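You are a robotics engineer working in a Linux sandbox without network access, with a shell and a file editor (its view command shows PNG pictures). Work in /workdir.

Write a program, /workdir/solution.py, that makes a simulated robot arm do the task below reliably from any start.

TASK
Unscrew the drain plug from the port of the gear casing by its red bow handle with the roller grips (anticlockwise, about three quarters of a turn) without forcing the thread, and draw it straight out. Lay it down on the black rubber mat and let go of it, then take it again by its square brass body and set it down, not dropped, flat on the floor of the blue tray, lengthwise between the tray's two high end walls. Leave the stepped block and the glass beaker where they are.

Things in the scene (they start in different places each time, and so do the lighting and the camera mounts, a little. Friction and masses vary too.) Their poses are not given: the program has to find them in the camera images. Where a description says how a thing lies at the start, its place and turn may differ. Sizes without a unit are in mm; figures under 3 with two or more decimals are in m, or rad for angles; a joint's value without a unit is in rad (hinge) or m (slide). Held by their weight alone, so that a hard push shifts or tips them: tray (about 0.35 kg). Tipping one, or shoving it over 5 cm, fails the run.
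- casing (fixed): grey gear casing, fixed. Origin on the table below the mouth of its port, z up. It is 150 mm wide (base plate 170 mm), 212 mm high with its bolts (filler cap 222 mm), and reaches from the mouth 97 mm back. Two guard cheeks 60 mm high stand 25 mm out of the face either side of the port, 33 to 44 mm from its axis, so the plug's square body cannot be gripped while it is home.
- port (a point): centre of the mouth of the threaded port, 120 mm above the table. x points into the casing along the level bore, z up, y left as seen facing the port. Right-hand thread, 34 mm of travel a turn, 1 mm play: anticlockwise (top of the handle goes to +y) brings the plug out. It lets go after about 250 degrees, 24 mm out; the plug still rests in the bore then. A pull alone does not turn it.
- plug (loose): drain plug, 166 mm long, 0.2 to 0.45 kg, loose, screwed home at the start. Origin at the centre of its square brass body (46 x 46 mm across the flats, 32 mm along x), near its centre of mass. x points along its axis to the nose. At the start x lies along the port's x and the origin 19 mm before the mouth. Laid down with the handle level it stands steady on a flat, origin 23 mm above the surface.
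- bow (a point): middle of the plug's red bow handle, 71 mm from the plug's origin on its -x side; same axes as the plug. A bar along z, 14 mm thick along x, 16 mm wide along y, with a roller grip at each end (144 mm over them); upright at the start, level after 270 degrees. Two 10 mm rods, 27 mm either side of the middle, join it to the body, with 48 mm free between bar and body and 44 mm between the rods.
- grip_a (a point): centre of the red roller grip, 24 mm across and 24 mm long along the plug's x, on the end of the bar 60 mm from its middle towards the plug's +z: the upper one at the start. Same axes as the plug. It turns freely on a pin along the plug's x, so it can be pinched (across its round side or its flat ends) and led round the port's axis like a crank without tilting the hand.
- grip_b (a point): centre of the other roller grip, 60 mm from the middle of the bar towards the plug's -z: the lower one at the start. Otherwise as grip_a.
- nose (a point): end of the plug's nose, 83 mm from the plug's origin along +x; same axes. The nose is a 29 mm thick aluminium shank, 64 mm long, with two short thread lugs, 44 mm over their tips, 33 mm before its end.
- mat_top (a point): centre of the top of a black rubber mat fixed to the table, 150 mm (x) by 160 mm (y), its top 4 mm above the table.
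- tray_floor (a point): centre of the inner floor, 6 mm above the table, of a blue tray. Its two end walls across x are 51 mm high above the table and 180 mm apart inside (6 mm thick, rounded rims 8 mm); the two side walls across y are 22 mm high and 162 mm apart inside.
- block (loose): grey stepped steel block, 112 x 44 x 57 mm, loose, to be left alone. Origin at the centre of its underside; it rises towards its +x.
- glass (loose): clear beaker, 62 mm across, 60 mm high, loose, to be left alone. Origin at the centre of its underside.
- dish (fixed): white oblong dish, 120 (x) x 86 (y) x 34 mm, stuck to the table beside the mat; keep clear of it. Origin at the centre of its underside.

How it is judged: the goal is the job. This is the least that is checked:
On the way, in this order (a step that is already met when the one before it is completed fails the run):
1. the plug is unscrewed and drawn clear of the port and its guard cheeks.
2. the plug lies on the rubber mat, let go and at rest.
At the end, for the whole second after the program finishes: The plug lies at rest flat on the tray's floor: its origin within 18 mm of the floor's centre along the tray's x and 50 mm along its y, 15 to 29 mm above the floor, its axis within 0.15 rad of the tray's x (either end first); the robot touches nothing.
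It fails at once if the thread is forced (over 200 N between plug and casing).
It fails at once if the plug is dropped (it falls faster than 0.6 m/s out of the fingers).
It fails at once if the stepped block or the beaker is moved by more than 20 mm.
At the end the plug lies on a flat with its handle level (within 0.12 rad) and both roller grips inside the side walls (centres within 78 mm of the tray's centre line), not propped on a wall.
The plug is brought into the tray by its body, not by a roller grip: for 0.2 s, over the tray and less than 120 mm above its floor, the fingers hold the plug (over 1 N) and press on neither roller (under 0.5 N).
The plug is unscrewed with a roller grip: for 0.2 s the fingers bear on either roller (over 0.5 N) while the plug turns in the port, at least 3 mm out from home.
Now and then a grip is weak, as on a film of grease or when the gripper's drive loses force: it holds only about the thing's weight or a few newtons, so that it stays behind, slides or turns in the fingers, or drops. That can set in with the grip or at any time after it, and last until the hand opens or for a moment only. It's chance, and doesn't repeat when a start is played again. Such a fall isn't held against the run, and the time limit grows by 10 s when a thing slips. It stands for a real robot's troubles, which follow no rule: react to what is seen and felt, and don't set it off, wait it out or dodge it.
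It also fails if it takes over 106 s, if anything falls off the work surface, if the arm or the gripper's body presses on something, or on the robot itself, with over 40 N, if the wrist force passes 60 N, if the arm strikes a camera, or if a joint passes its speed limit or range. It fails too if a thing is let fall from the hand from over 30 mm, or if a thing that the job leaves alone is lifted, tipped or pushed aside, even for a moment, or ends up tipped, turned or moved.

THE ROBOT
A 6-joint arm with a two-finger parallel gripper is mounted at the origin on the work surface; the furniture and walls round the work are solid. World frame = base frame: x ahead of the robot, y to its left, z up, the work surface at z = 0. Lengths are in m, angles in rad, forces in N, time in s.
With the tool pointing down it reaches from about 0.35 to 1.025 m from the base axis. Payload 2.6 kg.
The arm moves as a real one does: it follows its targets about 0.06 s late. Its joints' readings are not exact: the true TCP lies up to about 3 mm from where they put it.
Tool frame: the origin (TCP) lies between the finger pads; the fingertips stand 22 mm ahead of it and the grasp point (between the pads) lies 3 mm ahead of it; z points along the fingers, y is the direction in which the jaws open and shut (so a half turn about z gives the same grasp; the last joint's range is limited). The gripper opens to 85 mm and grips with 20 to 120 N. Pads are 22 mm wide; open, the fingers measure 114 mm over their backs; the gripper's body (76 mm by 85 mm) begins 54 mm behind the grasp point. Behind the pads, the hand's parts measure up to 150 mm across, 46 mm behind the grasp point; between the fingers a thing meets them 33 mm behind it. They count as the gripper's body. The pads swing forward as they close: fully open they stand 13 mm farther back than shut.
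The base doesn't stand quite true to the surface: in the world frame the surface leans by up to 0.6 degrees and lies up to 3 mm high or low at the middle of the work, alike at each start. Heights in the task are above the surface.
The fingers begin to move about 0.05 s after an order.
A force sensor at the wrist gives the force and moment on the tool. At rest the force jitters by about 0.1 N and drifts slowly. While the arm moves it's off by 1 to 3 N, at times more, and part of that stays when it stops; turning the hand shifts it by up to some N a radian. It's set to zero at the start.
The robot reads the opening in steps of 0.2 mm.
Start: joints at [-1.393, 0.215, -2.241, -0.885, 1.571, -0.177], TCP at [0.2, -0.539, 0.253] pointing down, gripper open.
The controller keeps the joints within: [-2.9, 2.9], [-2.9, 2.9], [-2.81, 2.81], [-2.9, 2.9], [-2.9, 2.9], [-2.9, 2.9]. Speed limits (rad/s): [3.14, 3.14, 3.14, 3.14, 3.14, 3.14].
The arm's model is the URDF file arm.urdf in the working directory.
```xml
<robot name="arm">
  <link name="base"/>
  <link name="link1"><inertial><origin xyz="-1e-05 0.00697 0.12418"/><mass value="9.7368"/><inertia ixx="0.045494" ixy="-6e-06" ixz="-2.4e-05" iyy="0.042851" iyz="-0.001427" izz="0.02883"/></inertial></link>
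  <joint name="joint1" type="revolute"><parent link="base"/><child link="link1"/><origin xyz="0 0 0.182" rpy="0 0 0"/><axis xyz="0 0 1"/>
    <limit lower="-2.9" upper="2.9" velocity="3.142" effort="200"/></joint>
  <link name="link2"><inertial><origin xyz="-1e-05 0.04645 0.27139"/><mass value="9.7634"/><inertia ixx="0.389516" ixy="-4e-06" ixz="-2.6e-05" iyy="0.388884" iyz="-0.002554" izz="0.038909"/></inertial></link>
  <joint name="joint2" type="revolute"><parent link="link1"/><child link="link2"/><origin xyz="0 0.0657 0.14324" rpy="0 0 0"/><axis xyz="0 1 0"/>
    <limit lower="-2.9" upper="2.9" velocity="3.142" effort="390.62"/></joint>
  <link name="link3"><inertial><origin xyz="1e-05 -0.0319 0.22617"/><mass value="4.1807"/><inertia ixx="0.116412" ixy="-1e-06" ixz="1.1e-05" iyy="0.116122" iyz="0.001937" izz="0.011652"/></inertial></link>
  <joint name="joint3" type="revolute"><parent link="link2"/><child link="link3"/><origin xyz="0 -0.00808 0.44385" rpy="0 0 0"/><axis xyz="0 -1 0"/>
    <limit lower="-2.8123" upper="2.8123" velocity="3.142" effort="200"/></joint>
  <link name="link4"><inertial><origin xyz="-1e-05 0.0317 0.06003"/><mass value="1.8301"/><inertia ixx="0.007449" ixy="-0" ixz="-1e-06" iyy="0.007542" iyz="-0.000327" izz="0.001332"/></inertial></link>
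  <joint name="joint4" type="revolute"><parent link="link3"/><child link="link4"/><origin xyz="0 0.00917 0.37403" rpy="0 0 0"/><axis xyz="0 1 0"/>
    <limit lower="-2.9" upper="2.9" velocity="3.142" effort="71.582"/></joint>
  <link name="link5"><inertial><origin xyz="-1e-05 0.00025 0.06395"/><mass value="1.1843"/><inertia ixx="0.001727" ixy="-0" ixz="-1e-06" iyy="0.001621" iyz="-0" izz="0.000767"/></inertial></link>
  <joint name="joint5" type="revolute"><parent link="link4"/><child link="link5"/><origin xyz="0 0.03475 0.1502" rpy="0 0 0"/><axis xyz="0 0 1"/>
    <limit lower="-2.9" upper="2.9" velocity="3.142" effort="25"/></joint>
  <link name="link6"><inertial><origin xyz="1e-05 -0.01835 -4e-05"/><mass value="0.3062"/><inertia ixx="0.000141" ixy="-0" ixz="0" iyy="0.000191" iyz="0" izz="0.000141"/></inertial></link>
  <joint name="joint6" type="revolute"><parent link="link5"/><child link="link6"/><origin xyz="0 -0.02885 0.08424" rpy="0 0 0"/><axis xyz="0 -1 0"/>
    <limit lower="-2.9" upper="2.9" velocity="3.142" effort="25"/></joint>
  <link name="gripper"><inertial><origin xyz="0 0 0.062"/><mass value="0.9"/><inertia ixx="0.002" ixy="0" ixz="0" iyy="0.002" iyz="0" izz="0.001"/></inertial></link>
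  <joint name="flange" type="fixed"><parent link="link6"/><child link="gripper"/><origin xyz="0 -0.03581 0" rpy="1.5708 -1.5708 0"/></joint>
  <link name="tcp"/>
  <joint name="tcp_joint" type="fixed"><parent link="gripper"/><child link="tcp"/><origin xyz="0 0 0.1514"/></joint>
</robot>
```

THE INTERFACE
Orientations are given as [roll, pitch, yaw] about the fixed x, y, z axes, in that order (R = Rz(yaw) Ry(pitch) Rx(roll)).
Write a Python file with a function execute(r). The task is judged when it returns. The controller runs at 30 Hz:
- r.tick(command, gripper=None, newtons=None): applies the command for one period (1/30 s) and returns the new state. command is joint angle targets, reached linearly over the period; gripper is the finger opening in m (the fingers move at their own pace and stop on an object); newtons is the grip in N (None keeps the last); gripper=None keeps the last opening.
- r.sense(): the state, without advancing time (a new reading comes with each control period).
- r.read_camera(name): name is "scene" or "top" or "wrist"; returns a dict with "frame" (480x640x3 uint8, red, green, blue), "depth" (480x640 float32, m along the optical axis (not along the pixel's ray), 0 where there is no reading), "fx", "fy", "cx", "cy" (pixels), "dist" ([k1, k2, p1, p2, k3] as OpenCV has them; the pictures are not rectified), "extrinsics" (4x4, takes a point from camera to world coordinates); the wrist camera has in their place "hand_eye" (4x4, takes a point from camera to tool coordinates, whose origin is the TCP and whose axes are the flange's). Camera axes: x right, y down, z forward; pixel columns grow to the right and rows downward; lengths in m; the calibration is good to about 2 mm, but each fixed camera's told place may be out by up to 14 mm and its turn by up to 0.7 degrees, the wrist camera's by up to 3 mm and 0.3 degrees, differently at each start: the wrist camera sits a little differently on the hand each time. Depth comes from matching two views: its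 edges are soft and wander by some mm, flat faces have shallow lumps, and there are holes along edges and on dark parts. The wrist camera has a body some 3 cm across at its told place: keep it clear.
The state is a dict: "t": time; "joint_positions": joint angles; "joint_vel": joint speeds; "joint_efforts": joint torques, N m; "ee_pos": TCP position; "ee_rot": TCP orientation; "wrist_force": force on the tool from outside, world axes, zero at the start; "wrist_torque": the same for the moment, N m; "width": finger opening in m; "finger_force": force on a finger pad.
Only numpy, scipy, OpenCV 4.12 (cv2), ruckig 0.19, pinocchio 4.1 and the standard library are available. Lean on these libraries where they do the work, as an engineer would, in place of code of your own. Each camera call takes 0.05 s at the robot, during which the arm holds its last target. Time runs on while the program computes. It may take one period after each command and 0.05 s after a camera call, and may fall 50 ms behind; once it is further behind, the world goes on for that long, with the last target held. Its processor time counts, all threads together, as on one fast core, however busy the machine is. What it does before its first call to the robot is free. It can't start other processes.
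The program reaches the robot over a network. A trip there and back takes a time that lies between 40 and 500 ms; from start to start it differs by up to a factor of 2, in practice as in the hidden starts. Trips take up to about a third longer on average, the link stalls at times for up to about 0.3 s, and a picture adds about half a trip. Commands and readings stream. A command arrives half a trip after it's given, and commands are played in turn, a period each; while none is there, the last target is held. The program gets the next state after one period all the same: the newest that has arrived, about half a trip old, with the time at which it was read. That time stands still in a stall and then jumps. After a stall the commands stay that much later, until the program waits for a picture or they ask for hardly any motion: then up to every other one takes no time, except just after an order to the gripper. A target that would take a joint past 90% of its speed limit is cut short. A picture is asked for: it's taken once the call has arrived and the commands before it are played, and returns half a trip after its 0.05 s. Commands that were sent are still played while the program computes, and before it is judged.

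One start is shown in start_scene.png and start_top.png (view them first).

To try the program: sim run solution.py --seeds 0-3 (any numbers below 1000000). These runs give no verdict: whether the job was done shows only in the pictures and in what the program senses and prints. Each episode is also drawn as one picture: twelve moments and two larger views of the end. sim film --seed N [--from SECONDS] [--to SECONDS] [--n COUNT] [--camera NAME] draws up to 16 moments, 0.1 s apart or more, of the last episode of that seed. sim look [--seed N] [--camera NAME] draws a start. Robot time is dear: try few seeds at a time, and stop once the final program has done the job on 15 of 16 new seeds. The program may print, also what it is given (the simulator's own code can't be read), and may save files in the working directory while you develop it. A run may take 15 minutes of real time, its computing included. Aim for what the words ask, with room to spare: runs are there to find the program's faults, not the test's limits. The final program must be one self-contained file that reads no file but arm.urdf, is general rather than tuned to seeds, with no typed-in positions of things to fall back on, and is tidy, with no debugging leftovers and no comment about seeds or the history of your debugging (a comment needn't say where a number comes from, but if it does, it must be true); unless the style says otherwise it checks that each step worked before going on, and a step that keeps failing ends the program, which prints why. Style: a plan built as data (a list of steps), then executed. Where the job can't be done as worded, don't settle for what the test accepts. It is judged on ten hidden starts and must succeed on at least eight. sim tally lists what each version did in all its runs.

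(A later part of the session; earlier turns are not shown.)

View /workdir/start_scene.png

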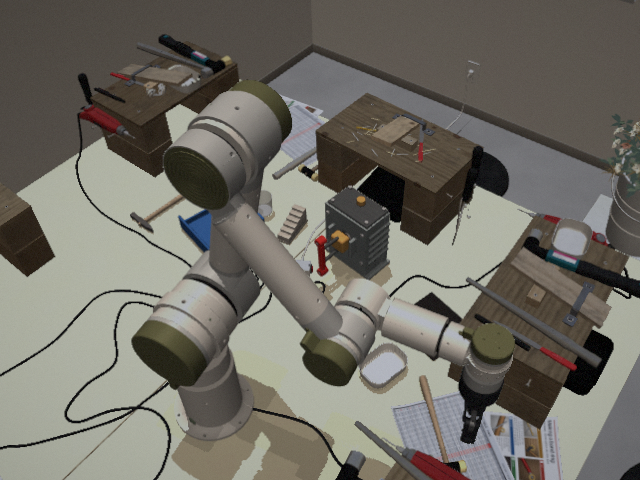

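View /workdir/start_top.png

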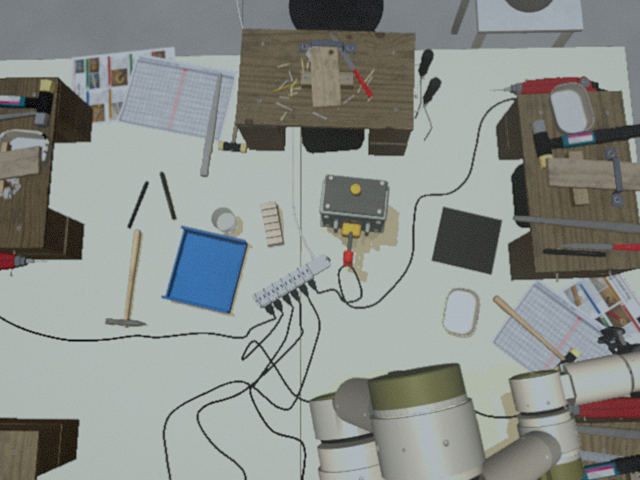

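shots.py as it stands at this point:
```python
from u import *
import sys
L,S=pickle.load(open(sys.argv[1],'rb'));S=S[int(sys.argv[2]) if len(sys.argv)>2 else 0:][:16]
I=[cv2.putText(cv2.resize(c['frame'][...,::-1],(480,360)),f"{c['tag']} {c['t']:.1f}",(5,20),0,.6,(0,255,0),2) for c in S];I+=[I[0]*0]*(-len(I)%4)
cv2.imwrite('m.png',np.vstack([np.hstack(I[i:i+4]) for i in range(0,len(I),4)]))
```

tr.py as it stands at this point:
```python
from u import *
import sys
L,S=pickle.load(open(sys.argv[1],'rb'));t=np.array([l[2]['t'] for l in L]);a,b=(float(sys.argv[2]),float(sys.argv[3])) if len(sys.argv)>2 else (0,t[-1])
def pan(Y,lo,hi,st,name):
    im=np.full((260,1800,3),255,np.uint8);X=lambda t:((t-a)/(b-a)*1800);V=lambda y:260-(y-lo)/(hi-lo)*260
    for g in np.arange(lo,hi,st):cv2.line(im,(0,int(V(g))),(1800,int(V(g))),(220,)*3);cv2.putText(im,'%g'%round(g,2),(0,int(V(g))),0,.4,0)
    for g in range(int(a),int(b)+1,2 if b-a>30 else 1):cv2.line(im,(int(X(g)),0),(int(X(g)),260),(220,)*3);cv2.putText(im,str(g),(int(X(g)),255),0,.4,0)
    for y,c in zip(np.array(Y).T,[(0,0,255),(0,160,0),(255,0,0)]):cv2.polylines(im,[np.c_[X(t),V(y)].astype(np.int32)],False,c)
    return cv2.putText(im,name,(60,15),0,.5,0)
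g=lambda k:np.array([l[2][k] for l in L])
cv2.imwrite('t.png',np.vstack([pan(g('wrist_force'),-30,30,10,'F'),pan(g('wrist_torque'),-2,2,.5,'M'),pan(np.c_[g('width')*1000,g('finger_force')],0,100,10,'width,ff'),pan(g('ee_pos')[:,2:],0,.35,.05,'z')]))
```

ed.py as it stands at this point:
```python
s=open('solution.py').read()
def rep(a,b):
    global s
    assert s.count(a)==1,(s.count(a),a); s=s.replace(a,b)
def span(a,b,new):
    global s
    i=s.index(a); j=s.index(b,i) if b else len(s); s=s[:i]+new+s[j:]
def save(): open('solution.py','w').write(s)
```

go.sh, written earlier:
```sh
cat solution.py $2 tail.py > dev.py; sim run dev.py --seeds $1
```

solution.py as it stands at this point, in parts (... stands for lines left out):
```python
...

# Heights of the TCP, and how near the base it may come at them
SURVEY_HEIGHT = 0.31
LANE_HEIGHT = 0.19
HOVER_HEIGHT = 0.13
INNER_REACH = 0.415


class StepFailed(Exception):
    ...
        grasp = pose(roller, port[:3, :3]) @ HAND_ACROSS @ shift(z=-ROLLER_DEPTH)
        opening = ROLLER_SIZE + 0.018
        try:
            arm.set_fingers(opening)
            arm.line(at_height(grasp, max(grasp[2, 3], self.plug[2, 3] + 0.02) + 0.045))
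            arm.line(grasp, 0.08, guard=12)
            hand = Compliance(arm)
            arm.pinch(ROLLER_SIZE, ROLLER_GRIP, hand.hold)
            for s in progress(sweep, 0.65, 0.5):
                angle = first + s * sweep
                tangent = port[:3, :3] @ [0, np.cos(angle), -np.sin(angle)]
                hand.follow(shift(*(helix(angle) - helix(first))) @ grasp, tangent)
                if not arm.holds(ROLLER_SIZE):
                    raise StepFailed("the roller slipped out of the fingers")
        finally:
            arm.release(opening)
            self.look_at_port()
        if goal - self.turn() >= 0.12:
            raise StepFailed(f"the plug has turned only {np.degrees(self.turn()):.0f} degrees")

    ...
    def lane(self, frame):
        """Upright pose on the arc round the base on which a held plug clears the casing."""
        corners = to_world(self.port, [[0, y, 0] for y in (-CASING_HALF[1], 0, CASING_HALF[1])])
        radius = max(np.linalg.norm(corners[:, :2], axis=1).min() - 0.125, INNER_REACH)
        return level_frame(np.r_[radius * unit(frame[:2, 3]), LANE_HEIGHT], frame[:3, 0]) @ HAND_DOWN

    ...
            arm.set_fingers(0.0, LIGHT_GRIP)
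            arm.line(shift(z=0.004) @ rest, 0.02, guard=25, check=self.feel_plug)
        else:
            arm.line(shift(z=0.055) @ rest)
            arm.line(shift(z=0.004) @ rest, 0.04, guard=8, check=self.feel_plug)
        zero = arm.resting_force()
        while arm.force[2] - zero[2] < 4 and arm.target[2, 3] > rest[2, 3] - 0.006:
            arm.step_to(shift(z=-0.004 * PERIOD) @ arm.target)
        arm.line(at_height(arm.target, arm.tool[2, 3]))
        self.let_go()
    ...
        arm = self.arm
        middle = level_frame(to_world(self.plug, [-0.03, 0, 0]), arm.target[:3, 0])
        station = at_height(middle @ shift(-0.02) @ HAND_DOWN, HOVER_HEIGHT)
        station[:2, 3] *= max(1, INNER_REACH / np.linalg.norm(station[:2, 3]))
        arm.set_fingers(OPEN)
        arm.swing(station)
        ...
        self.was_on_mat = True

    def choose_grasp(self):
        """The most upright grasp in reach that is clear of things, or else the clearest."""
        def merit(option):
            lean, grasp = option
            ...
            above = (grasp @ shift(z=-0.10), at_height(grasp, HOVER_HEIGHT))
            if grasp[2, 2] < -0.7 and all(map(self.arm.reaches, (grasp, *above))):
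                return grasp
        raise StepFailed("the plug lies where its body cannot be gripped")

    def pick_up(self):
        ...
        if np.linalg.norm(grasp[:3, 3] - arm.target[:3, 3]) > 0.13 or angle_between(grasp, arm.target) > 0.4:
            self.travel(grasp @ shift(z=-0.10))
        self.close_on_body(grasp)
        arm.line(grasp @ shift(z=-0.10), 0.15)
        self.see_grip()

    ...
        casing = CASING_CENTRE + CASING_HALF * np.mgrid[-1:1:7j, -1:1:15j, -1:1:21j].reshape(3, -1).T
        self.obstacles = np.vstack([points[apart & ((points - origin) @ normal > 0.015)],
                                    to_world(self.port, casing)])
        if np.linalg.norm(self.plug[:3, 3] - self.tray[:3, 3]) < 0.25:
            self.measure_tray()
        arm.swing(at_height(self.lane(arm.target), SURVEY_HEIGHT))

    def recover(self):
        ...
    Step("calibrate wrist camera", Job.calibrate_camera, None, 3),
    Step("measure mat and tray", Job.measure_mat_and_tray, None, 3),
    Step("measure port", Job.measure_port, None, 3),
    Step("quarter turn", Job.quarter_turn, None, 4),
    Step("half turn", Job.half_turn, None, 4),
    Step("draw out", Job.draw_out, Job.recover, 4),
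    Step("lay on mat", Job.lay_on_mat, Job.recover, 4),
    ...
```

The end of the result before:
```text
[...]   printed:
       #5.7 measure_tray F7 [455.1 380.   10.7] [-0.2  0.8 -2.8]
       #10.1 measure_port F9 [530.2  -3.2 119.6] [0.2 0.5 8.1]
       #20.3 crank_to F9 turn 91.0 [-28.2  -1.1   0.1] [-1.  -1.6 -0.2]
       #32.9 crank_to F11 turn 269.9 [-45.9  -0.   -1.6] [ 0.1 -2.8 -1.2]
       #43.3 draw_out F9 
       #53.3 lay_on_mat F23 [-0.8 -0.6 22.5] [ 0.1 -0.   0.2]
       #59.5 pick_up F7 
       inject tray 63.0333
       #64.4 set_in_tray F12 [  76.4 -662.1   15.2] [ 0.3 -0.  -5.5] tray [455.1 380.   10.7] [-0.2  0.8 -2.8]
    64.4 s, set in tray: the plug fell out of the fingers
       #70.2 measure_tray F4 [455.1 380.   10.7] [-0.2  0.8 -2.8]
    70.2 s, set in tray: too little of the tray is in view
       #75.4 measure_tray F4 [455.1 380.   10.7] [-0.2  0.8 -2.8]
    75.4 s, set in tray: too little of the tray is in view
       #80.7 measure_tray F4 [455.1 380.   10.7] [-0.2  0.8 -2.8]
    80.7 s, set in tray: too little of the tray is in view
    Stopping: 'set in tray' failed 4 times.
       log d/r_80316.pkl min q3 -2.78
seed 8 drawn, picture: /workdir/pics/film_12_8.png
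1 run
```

```bash
cd /workdir; python3 shots.py d/r_74134.pkl 8; cp m.png a.png; python3 shots.py d/r_73012.pkl 8; cp m.png b.png; python3 shots.py d/r_80316.pkl 12; python3 -c "
import cv2,numpy as np
cv2.imwrite('m.png',np.vstack([cv2.imread(n)[:k] for n,k in(('a.png',720),('b.png',720),('m.png',360))]))"; python3 tr.py d/r_77591.pkl 0 60
```

View /workdir/m.png

View /workdir/t.png

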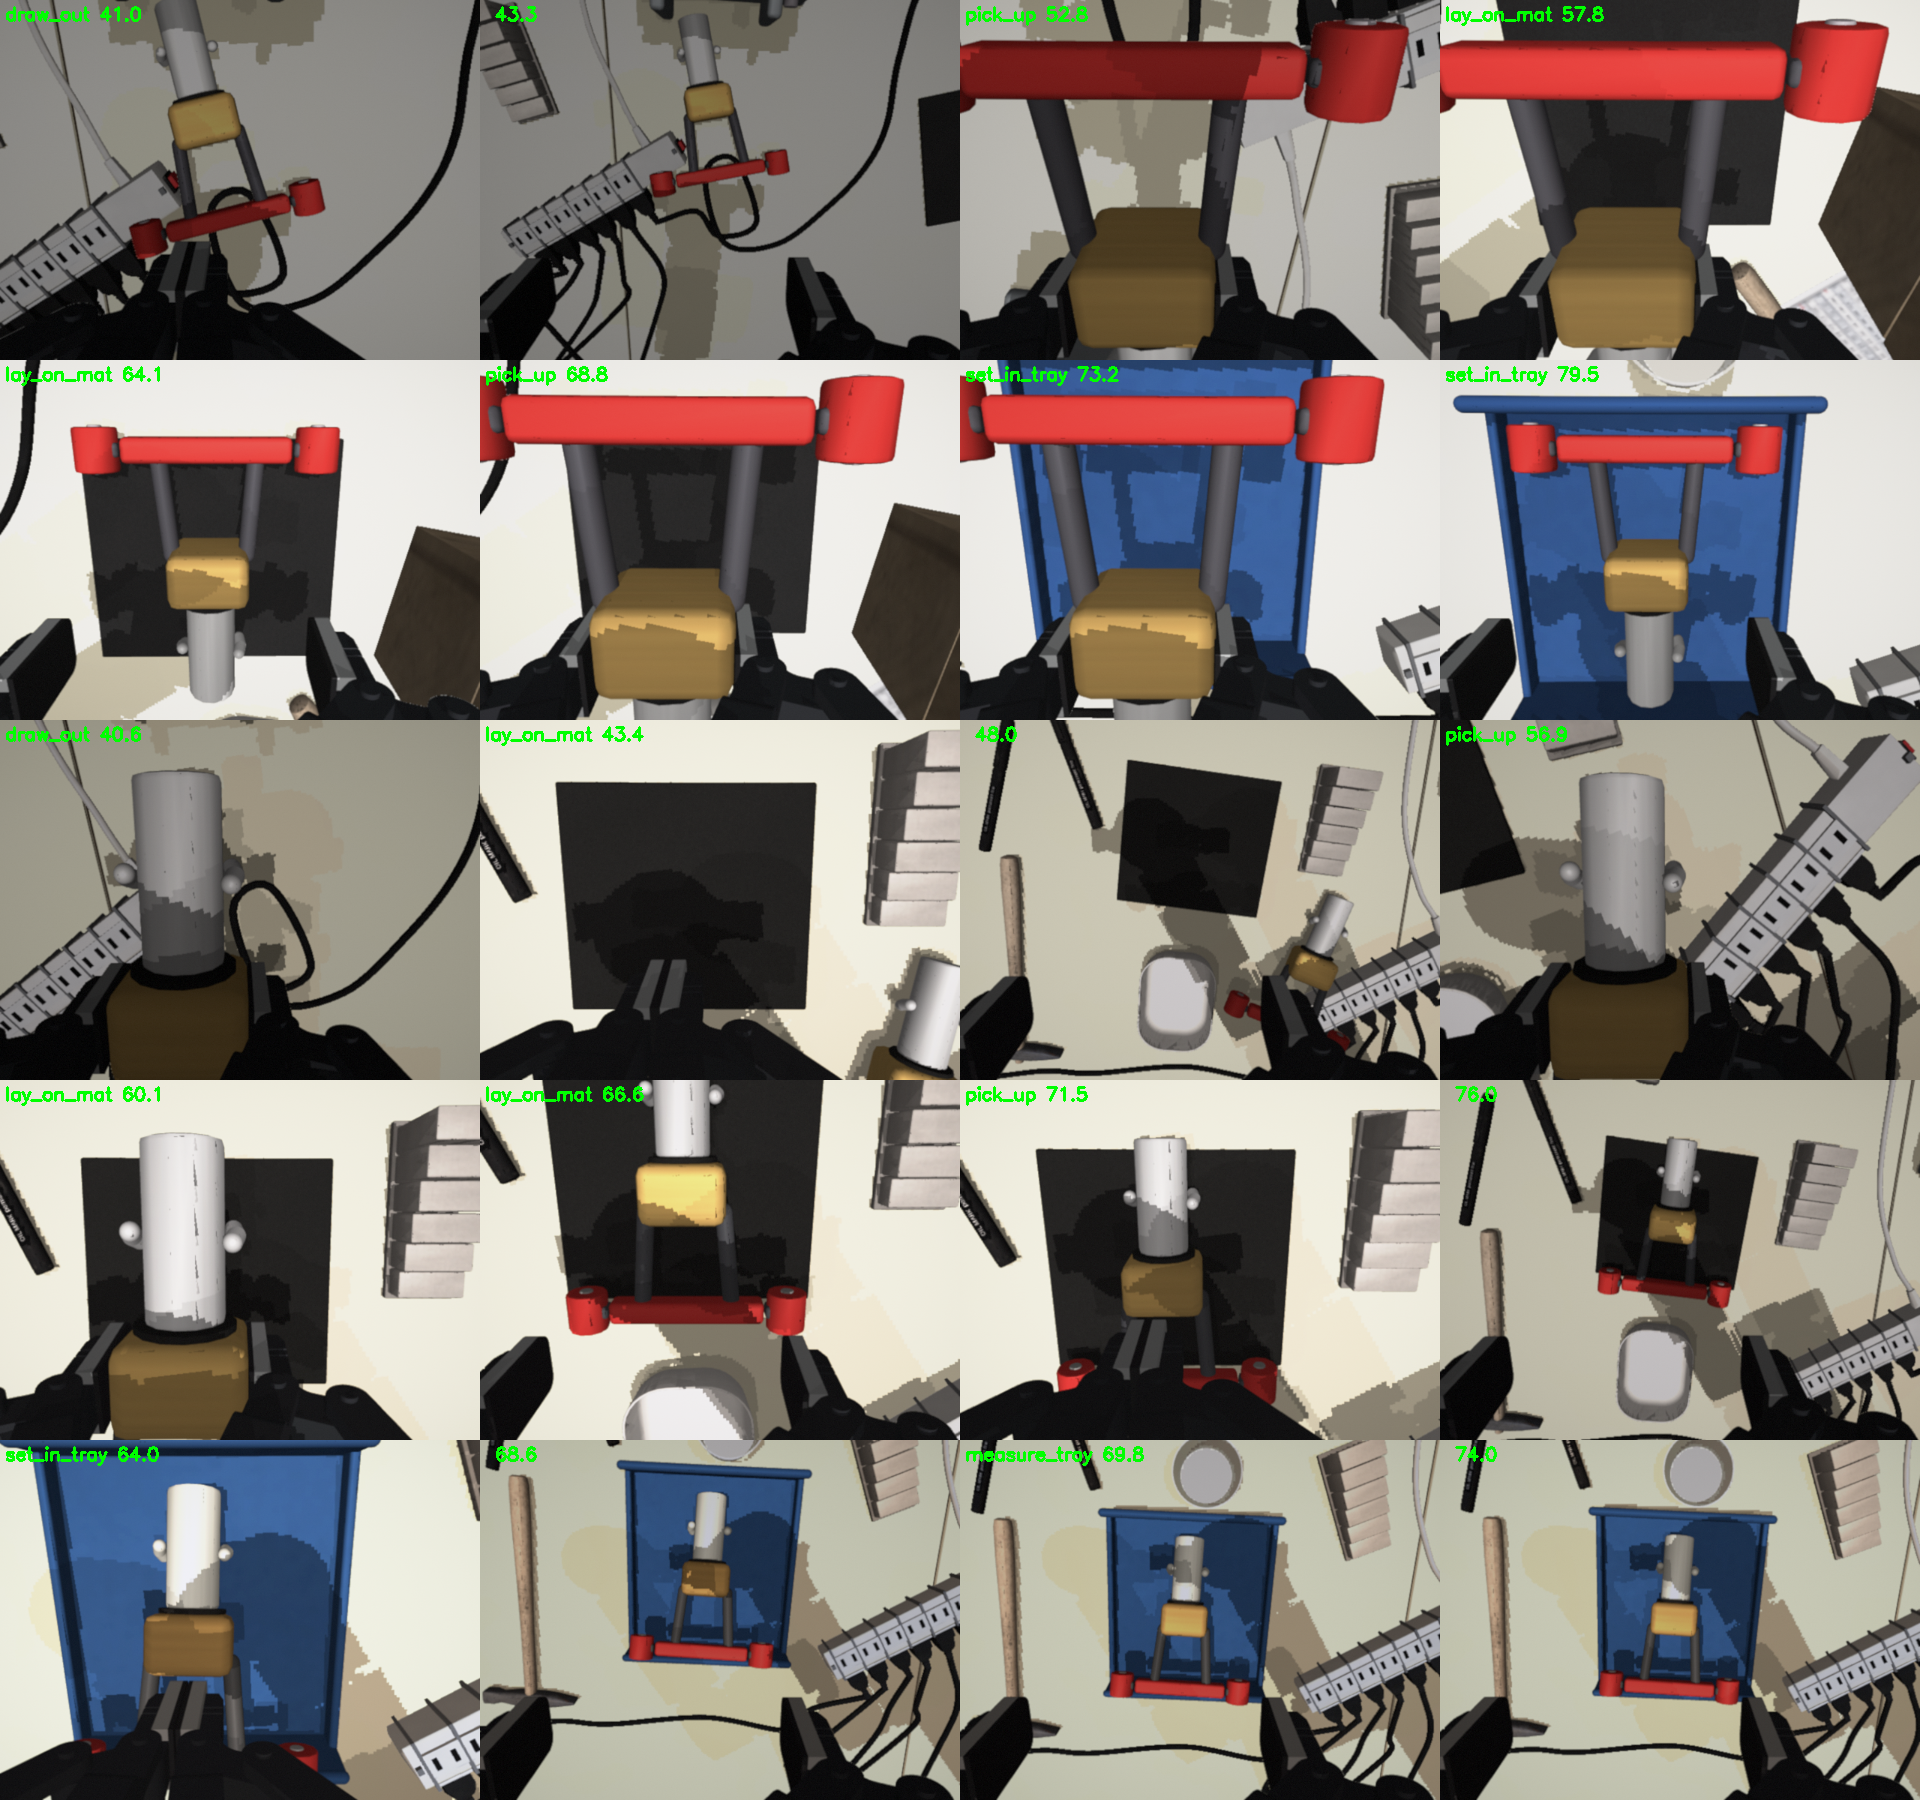

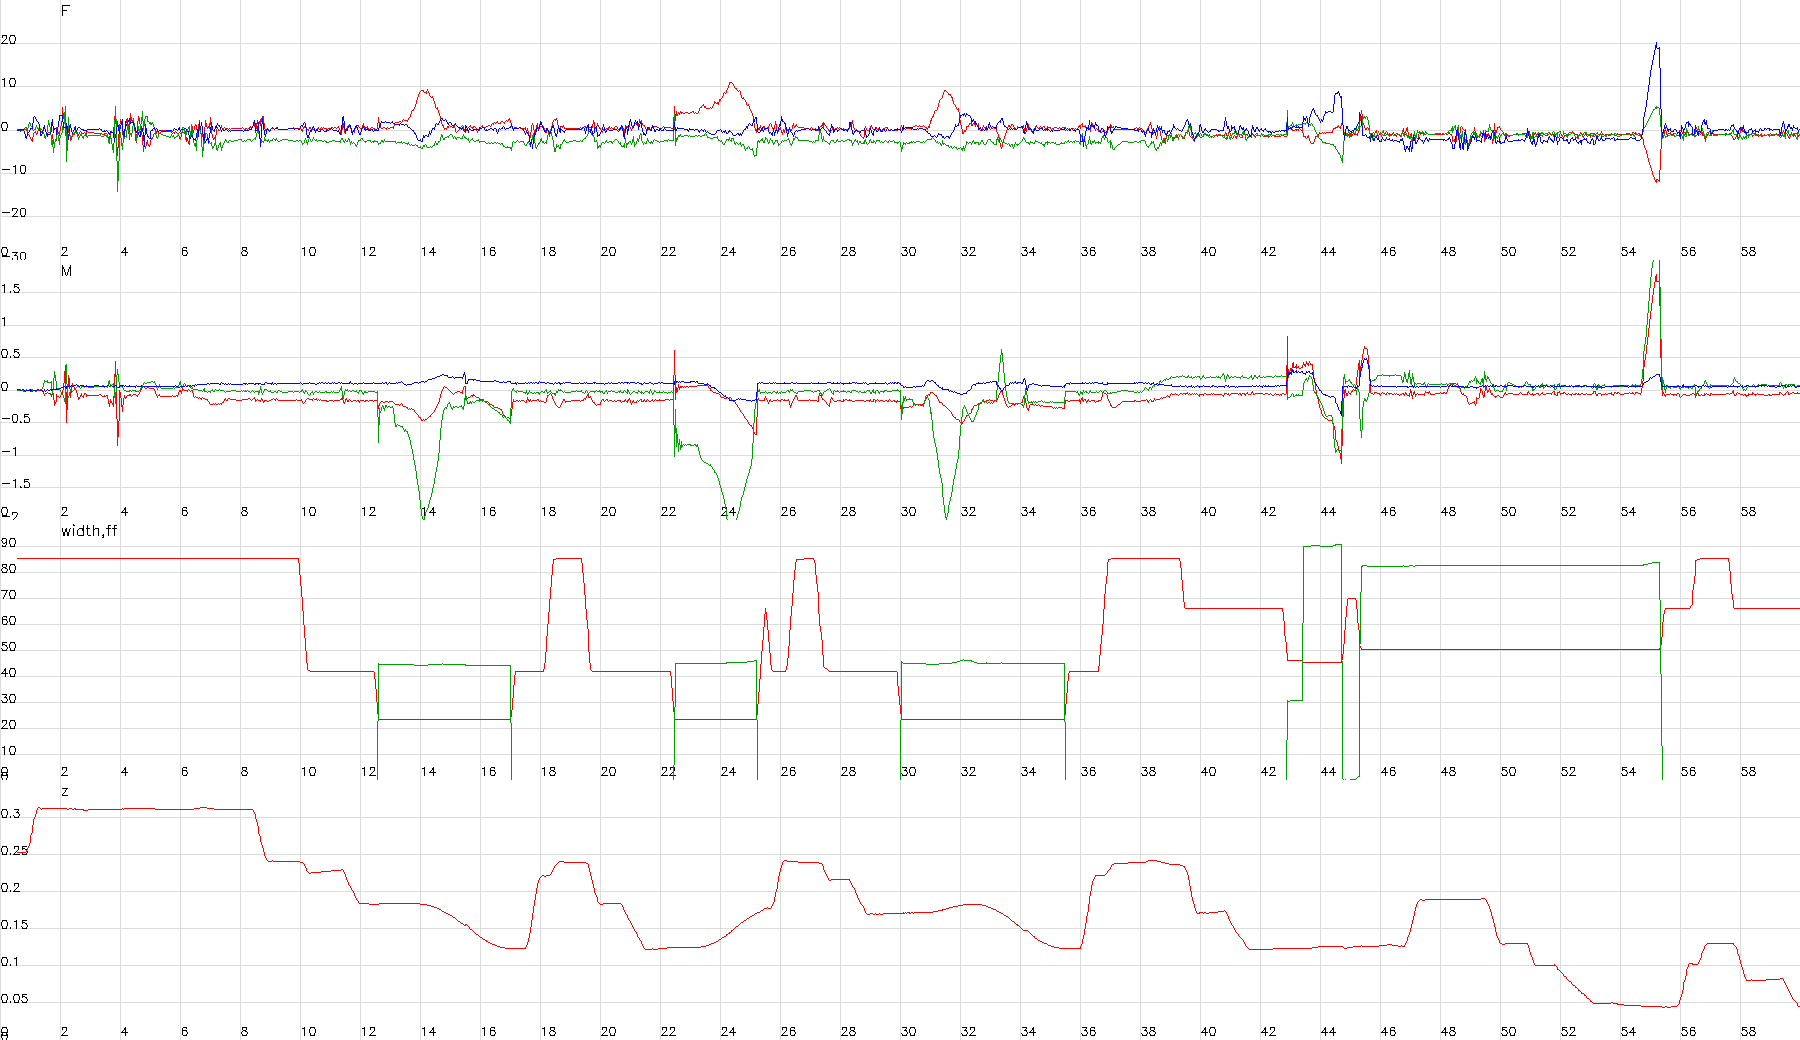

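```bash
cd /workdir; cat > e3.py <<'E'
from ed import *
rep('''        if np.linalg.norm(self.plug[:3, 3] - self.tray[:3, 3]) < 0.25:
            self.measure_tray()
''','''        if np.linalg.norm(self.plug[:3, 3] - self.tray[:3, 3]) < 0.22:
            with suppress(StepFailed):      # the fall may have knocked the tray
                tray = find_tray(self.view_from_above(self.tray))
                if np.linalg.norm(tray[:2, 3] - self.tray[:2, 3]) > 0.009 or angle_between(tray, self.tray) > 0.05:
                    self.tray = tray
''')
span('''        try:
            arm.set_fingers(opening)''','        if goal - self.turn() >=','''        arm.set_fingers(opening)
        arm.line(at_height(grasp, max(grasp[2, 3], self.plug[2, 3] + 0.02) + 0.045))
        arm.line(grasp, 0.08, guard=12)
        hand = Compliance(arm)
        arm.pinch(ROLLER_SIZE, ROLLER_GRIP, hand.hold)
        for s in progress(sweep, 0.65, 0.5):
            angle = first + s * sweep
            tangent = port[:3, :3] @ [0, np.cos(angle), -np.sin(angle)]
            hand.follow(shift(*(helix(angle) - helix(first))) @ grasp, tangent)
            if not arm.holds(ROLLER_SIZE):
                raise StepFailed("the roller slipped out of the fingers")
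        arm.release(opening)
        self.look_at_port()
''')
rep('Job.quarter_turn, None','Job.quarter_turn, Job.recover')
rep('Job.half_turn, None','Job.half_turn, Job.recover')
span('        """The most upright grasp','        raise StepFailed("the plug lies where','''        """The grasp in reach that is squarest to the plug and clear of things, or else the clearest."""
        def merit(grasp):
            distances = np.sort(hand_distance(to_local(grasp, self.obstacles)))
            room = min(distances[4], 0.008) if len(distances) > 4 else 0.008
            return room - 0.008 * abs(grasp[:3, 2] @ self.plug[:3, 0]) + 0.001 * grasp[0, 0]

        options = [self.body_grasp(lean, flip)
                   for lean in (0, 0.15, -0.15, 0.3, -0.3, 0.5, -0.5) for flip in (0, np.pi)]
        for grasp in sorted(options, key=merit, reverse=True):
            above = (grasp @ shift(z=-0.10), shift(z=0.10) @ grasp)
            if grasp[2, 2] < -0.7 and all(map(self.arm.reaches, (grasp, *above))):
                return grasp
''')
rep('arm.line(grasp @ shift(z=-0.10), 0.15)','arm.line(shift(z=0.10) @ grasp, 0.15)')
rep('''            arm.line(shift(z=0.055) @ rest)
            arm.line(shift(z=0.004) @ rest, 0.04, guard=8, check=self.feel_plug)
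''','''            arm.line(shift(z=0.060) @ rest)
            arm.line(shift(z=0.020) @ rest, 0.07, guard=8, check=self.feel_plug)
            arm.line(shift(z=0.003) @ rest, 0.014, guard=8, check=self.feel_plug)
''')
rep('zero[2] < 4 and','zero[2] < 3 and')
rep('z=-0.004 * PERIOD','z=-0.003 * PERIOD')
rep('- 0.125, INNER_REACH)','- 0.125, LANE_REACH)')
rep('max(1, INNER_REACH /','max(1, HOVER_REACH /')
rep('LANE_HEIGHT = 0.19\nHOVER_HEIGHT = 0.13\nINNER_REACH = 0.415\n','LANE_HEIGHT, LANE_REACH = 0.19, 0.402\nHOVER_HEIGHT, HOVER_REACH = 0.13, 0.415\n')
save()
E
python3 e3.py
for s in $(seq 34 89); do sim look --seed $s --camera top; done | awk '{print $2}' >> looks.txt
cat > t3.py <<'E'
from solution import *
import pickle
c=pickle.load(open('d/p0_0.pkl','rb'))['top'];bad=[]
for i,l in enumerate(open('looks.txt')):
    im=cv2.imread(l.strip());v=View(dict(c,frame=im[...,::-1].copy()),c['extrinsics']);m=find_mat(v)
    print(i+10,None if m is None else m[:2,3].round(2),v.blue[130:330,100:520].sum(),v.red[190:280,300:400].sum(),v.brass[140:260,300:400].sum(),end=' | ')
class R:
    def sense(s):return dict(joint_positions=np.array([-.27,.17,-2.37,-.96,1.57,0]))
a=Arm(R());print()
for x in(.40,.41,.42,.43):print(x,[a.inverse(shift(x,0,.125)@spin('y',-l)@HAND_DOWN,-1)[2].round(3) for l in(.14,.1)])
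E
python3 t3.py
t(){ (cat inj.py; echo "_MODES='$2'.split()") > i2.py; sh go.sh $1 i2.py; }; t 8 tray; t 20 lane2
```

```text
10 [ 0.51 -0.23] 4897 142 351 | 11 [0.49 0.37] 5207 154 421 | 12 [0.61 0.43] 4960 140 422 | 13 [ 0.56 -0.29] 5022 134 329 | 14 [ 0.52 -0.27] 5036 158 411 | 15 [0.51 0.39] 5000 106 326 | 16 [0.51 0.4 ] 4986 144 389 | 17 [0.6  0.37] 4879 126 361 | 18 [ 0.5  -0.28] 4876 141 392 | 19 [ 0.47 -0.26] 4803 135 407 | 20 [ 0.51 -0.25] 5142 142 351 | 21 [ 0.46 -0.25] 4731 116 318 | 22 [0.49 0.39] 4909 146 436 | 23 [ 0.47 -0.24] 5062 153 316 | 24 [0.57 0.36] 5159 151 350 | 25 [ 0.49 -0.25] 4593 140 324 | 26 [ 0.53 -0.27] 5044 147 329 | 27 [ 0.5  -0.24] 4998 129 366 | 28 [0.52 0.43] 5074 158 373 | 29 [ 0.5  -0.26] 4921 150 453 | 30 [ 0.48 -0.28] 4888 137 354 | 31 [0.59 0.4 ] 4967 155 375 | 32 [ 0.51 -0.25] 5071 131 377 | 33 [0.48 0.38] 5136 134 389 | 34 [ 0.55 -0.28] 4687 115 324 | 35 [ 0.54 -0.27] 4620 108 311 | 36 [0.49 0.36] 4952 133 324 | 37 [ 0.47 -0.27] 5055 151 436 | 38 [0.48 0.4 ] 5193 125 339 | 39 [ 0.53 -0.28] 5047 146 346 | 40 [ 0.45 -0.29] 4959 138 365 | 41 [0.5  0.41] 4476 154 351 | 42 [ 0.49 -0.26] 4801 121 297 | 43 [ 0.5  -0.28] 5011 144 369 | 44 [ 0.54 -0.28] 5033 159 407 | 45 [ 0.5  -0.27] 5069 173 341 | 46 [0.53 0.37] 5049 152 364 | 47 [0.54 0.41] 5215 149 371 | 48 [ 0.5  -0.27] 4971 165 355 | 49 [0.53 0.36] 4983 131 333 | 50 [0.52 0.38] 5005 148 399 | 51 [0.54 0.42] 4993 167 300 | 52 [0.51 0.41] 4969 134 365 | 53 [0.6  0.35] 5153 169 285 | 54 [0.57 0.44] 4744 98 284 | 55 [ 0.48 -0.26] 5250 161 380 | 56 [ 0.49 -0.26] 4953 153 360 | 57 [ 0.48 -0.28] 5090 158 413 | 58 [ 0.52 -0.24] 4706 121 325 | 59 [0.48 0.43] 4965 136 431 | 60 [0.56 0.37] 5155 153 339 | 61 [0.51 0.38] 5108 143 360 | 62 [0.54 0.38] 5158 135 419 | 63 [ 0.51 -0.28] 4938 118 339 | 64 [0.49 0.38] 5102 125 416 | 65 [ 0.54 -0.26] 5137 141 347 | 66 [0.5  0.37] 4827 144 349 | 67 [ 0.52 -0.28] 4896 131 424 | 68 [ 0.51 -0.26] 4680 142 330 | 69 [0.52 0.42] 4976 117 334 | 70 [ 0.47 -0.25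] 5052 135 318 | 71 [ 0.5  -0.27] 4303 51 315 | 72 [0.52 0.4 ] 4885 122 329 | 73 [ 0.45 -0.25] 5117 158 418 | 74 [0.55 0.43] 5166 151 398 | 75 [ 0.48 -0.26] 4963 150 436 | 76 [0.53 0.38] 5136 152 343 | 77 [0.53 0.41] 4871 141 348 | 78 [ 0.5  -0.27] 5089 139 384 | 79 [ 0.46 -0.25] 4827 99 331 | 80 [0.55 0.39] 5097 153 414 | 81 [0.52 0.37] 4833 120 314 | 82 [ 0.53 -0.26] 5043 146 358 | 83 [ 0.54 -0.29] 4928 116 299 | 84 [0.5 0.4] 5203 155 411 | 85 [ 0.5  -0.27] 4992 115 333 | 86 [0.54 0.38] 4768 121 332 | 87 [0.57 0.39] 4926 163 364 | 88 [0.5  0.38] 5096 156 449 | 89 [ 0.49 -0.27] 5133 151 360 | 
0.4 [np.float64(-2.888), np.float64(-2.867)]
0.41 [np.float64(-2.857), np.float64(-2.838)]
0.42 [np.float64(-2.828), np.float64(-2.808)]
0.43 [np.float64(-2.799), np.float64(-2.78)]
seed 8: ran (93.12 s, 0.11 s of it while the program computed)
  peaks (forces smoothed over 0.04 s; joint_speed as a share of its limit): {'wrist_N': 33.05, 'joint_speed': 0.7}
  printed:
       #5.7 measure_tray F7 [455.1 380.   10.7] [-0.2  0.8 -2.8]
       #10.1 measure_port F9 [530.2  -3.2 119.6] [0.2 0.5 8.1]
       #20.3 crank_to F9 turn 91.0 [-28.2  -1.1   0.1] [-1.  -1.6 -0.2]
       #32.9 crank_to F11 turn 269.9 [-45.9  -0.   -1.6] [ 0.1 -2.8 -1.2]
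       #43.3 draw_out F9 
       #55.3 lay_on_mat F32 [-0.7 -1.  22.5] [ 0.2 -0.   0.1]
       #61.1 pick_up F6 
       inject tray 64.7167
       #66.1 set_in_tray F11 [  76.4 -662.4   15.2] [ 0.4  0.  -5.7] tray [455.1 380.   10.7] [-0.2  0.8 -2.8]
    66.1 s, set in tray: the plug fell out of the fingers
       #81.2 pick_up F7 
       #91.6 set_in_tray F9 [-0.4 -0.6 23. ] [ 0.1 -0.2  0.3] tray [455.4 382.1  10.2] [-0.3  0.7 -2.6]
    91.6 s: the plug lies in the tray.
       log d/r_80316.pkl min q3 -2.78
seed 8 drawn, picture: /workdir/pics/film_13_8.png
1 run
seed 20: ran (94.75 s, 0.1 s of it while the program computed)
  peaks (forces smoothed over 0.04 s; joint_speed as a share of its limit): {'wrist_N': 10.77, 'joint_speed': 0.7}
  printed:
       #5.4 measure_tray F11 [469.7 382.5  11.1] [0.5 0.9 6.2]
       #9.5 measure_port F7 [583.2 -16.6 119.4] [0.1 0.8 7.7]
       #18.8 crank_to F12 turn 91.9 [-27.5  -1.3   1.1] [-2.  -1.8 -0.2]
       #31.2 crank_to F7 turn 270.1 [-46.1  -0.5  -2. ] [-0.1 -3.1 -1.2]
       #41.5 draw_out F11 
       #52.3 lay_on_mat F14 [-0.9  0.  22.4] [ 0.1 -0.1  0.4]
       #58.1 pick_up F6 
       inject lane2 59.5167
       #62.6 set_in_tray F11 [ -55.2 -658.1   21.7] [  0.   -0.2 -16. ] tray [469.7 382.5  11.1] [0.5 0.9 6.2]
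    62.6 s, set in tray: the plug fell out of the fingers
       #81.2 pick_up F8 
       #93.3 set_in_tray F11 [-0.2  1.1 22.9] [-0.1 -0.1  0.2] tray [470.5 383.6  10.2] [0.3 0.8 6.6]
    93.3 s: the plug lies in the tray.
       log d/r_74768.pkl min q3 -2.65
seed 20 drawn, picture: /workdir/pics/film_14_20.png
1 run
```

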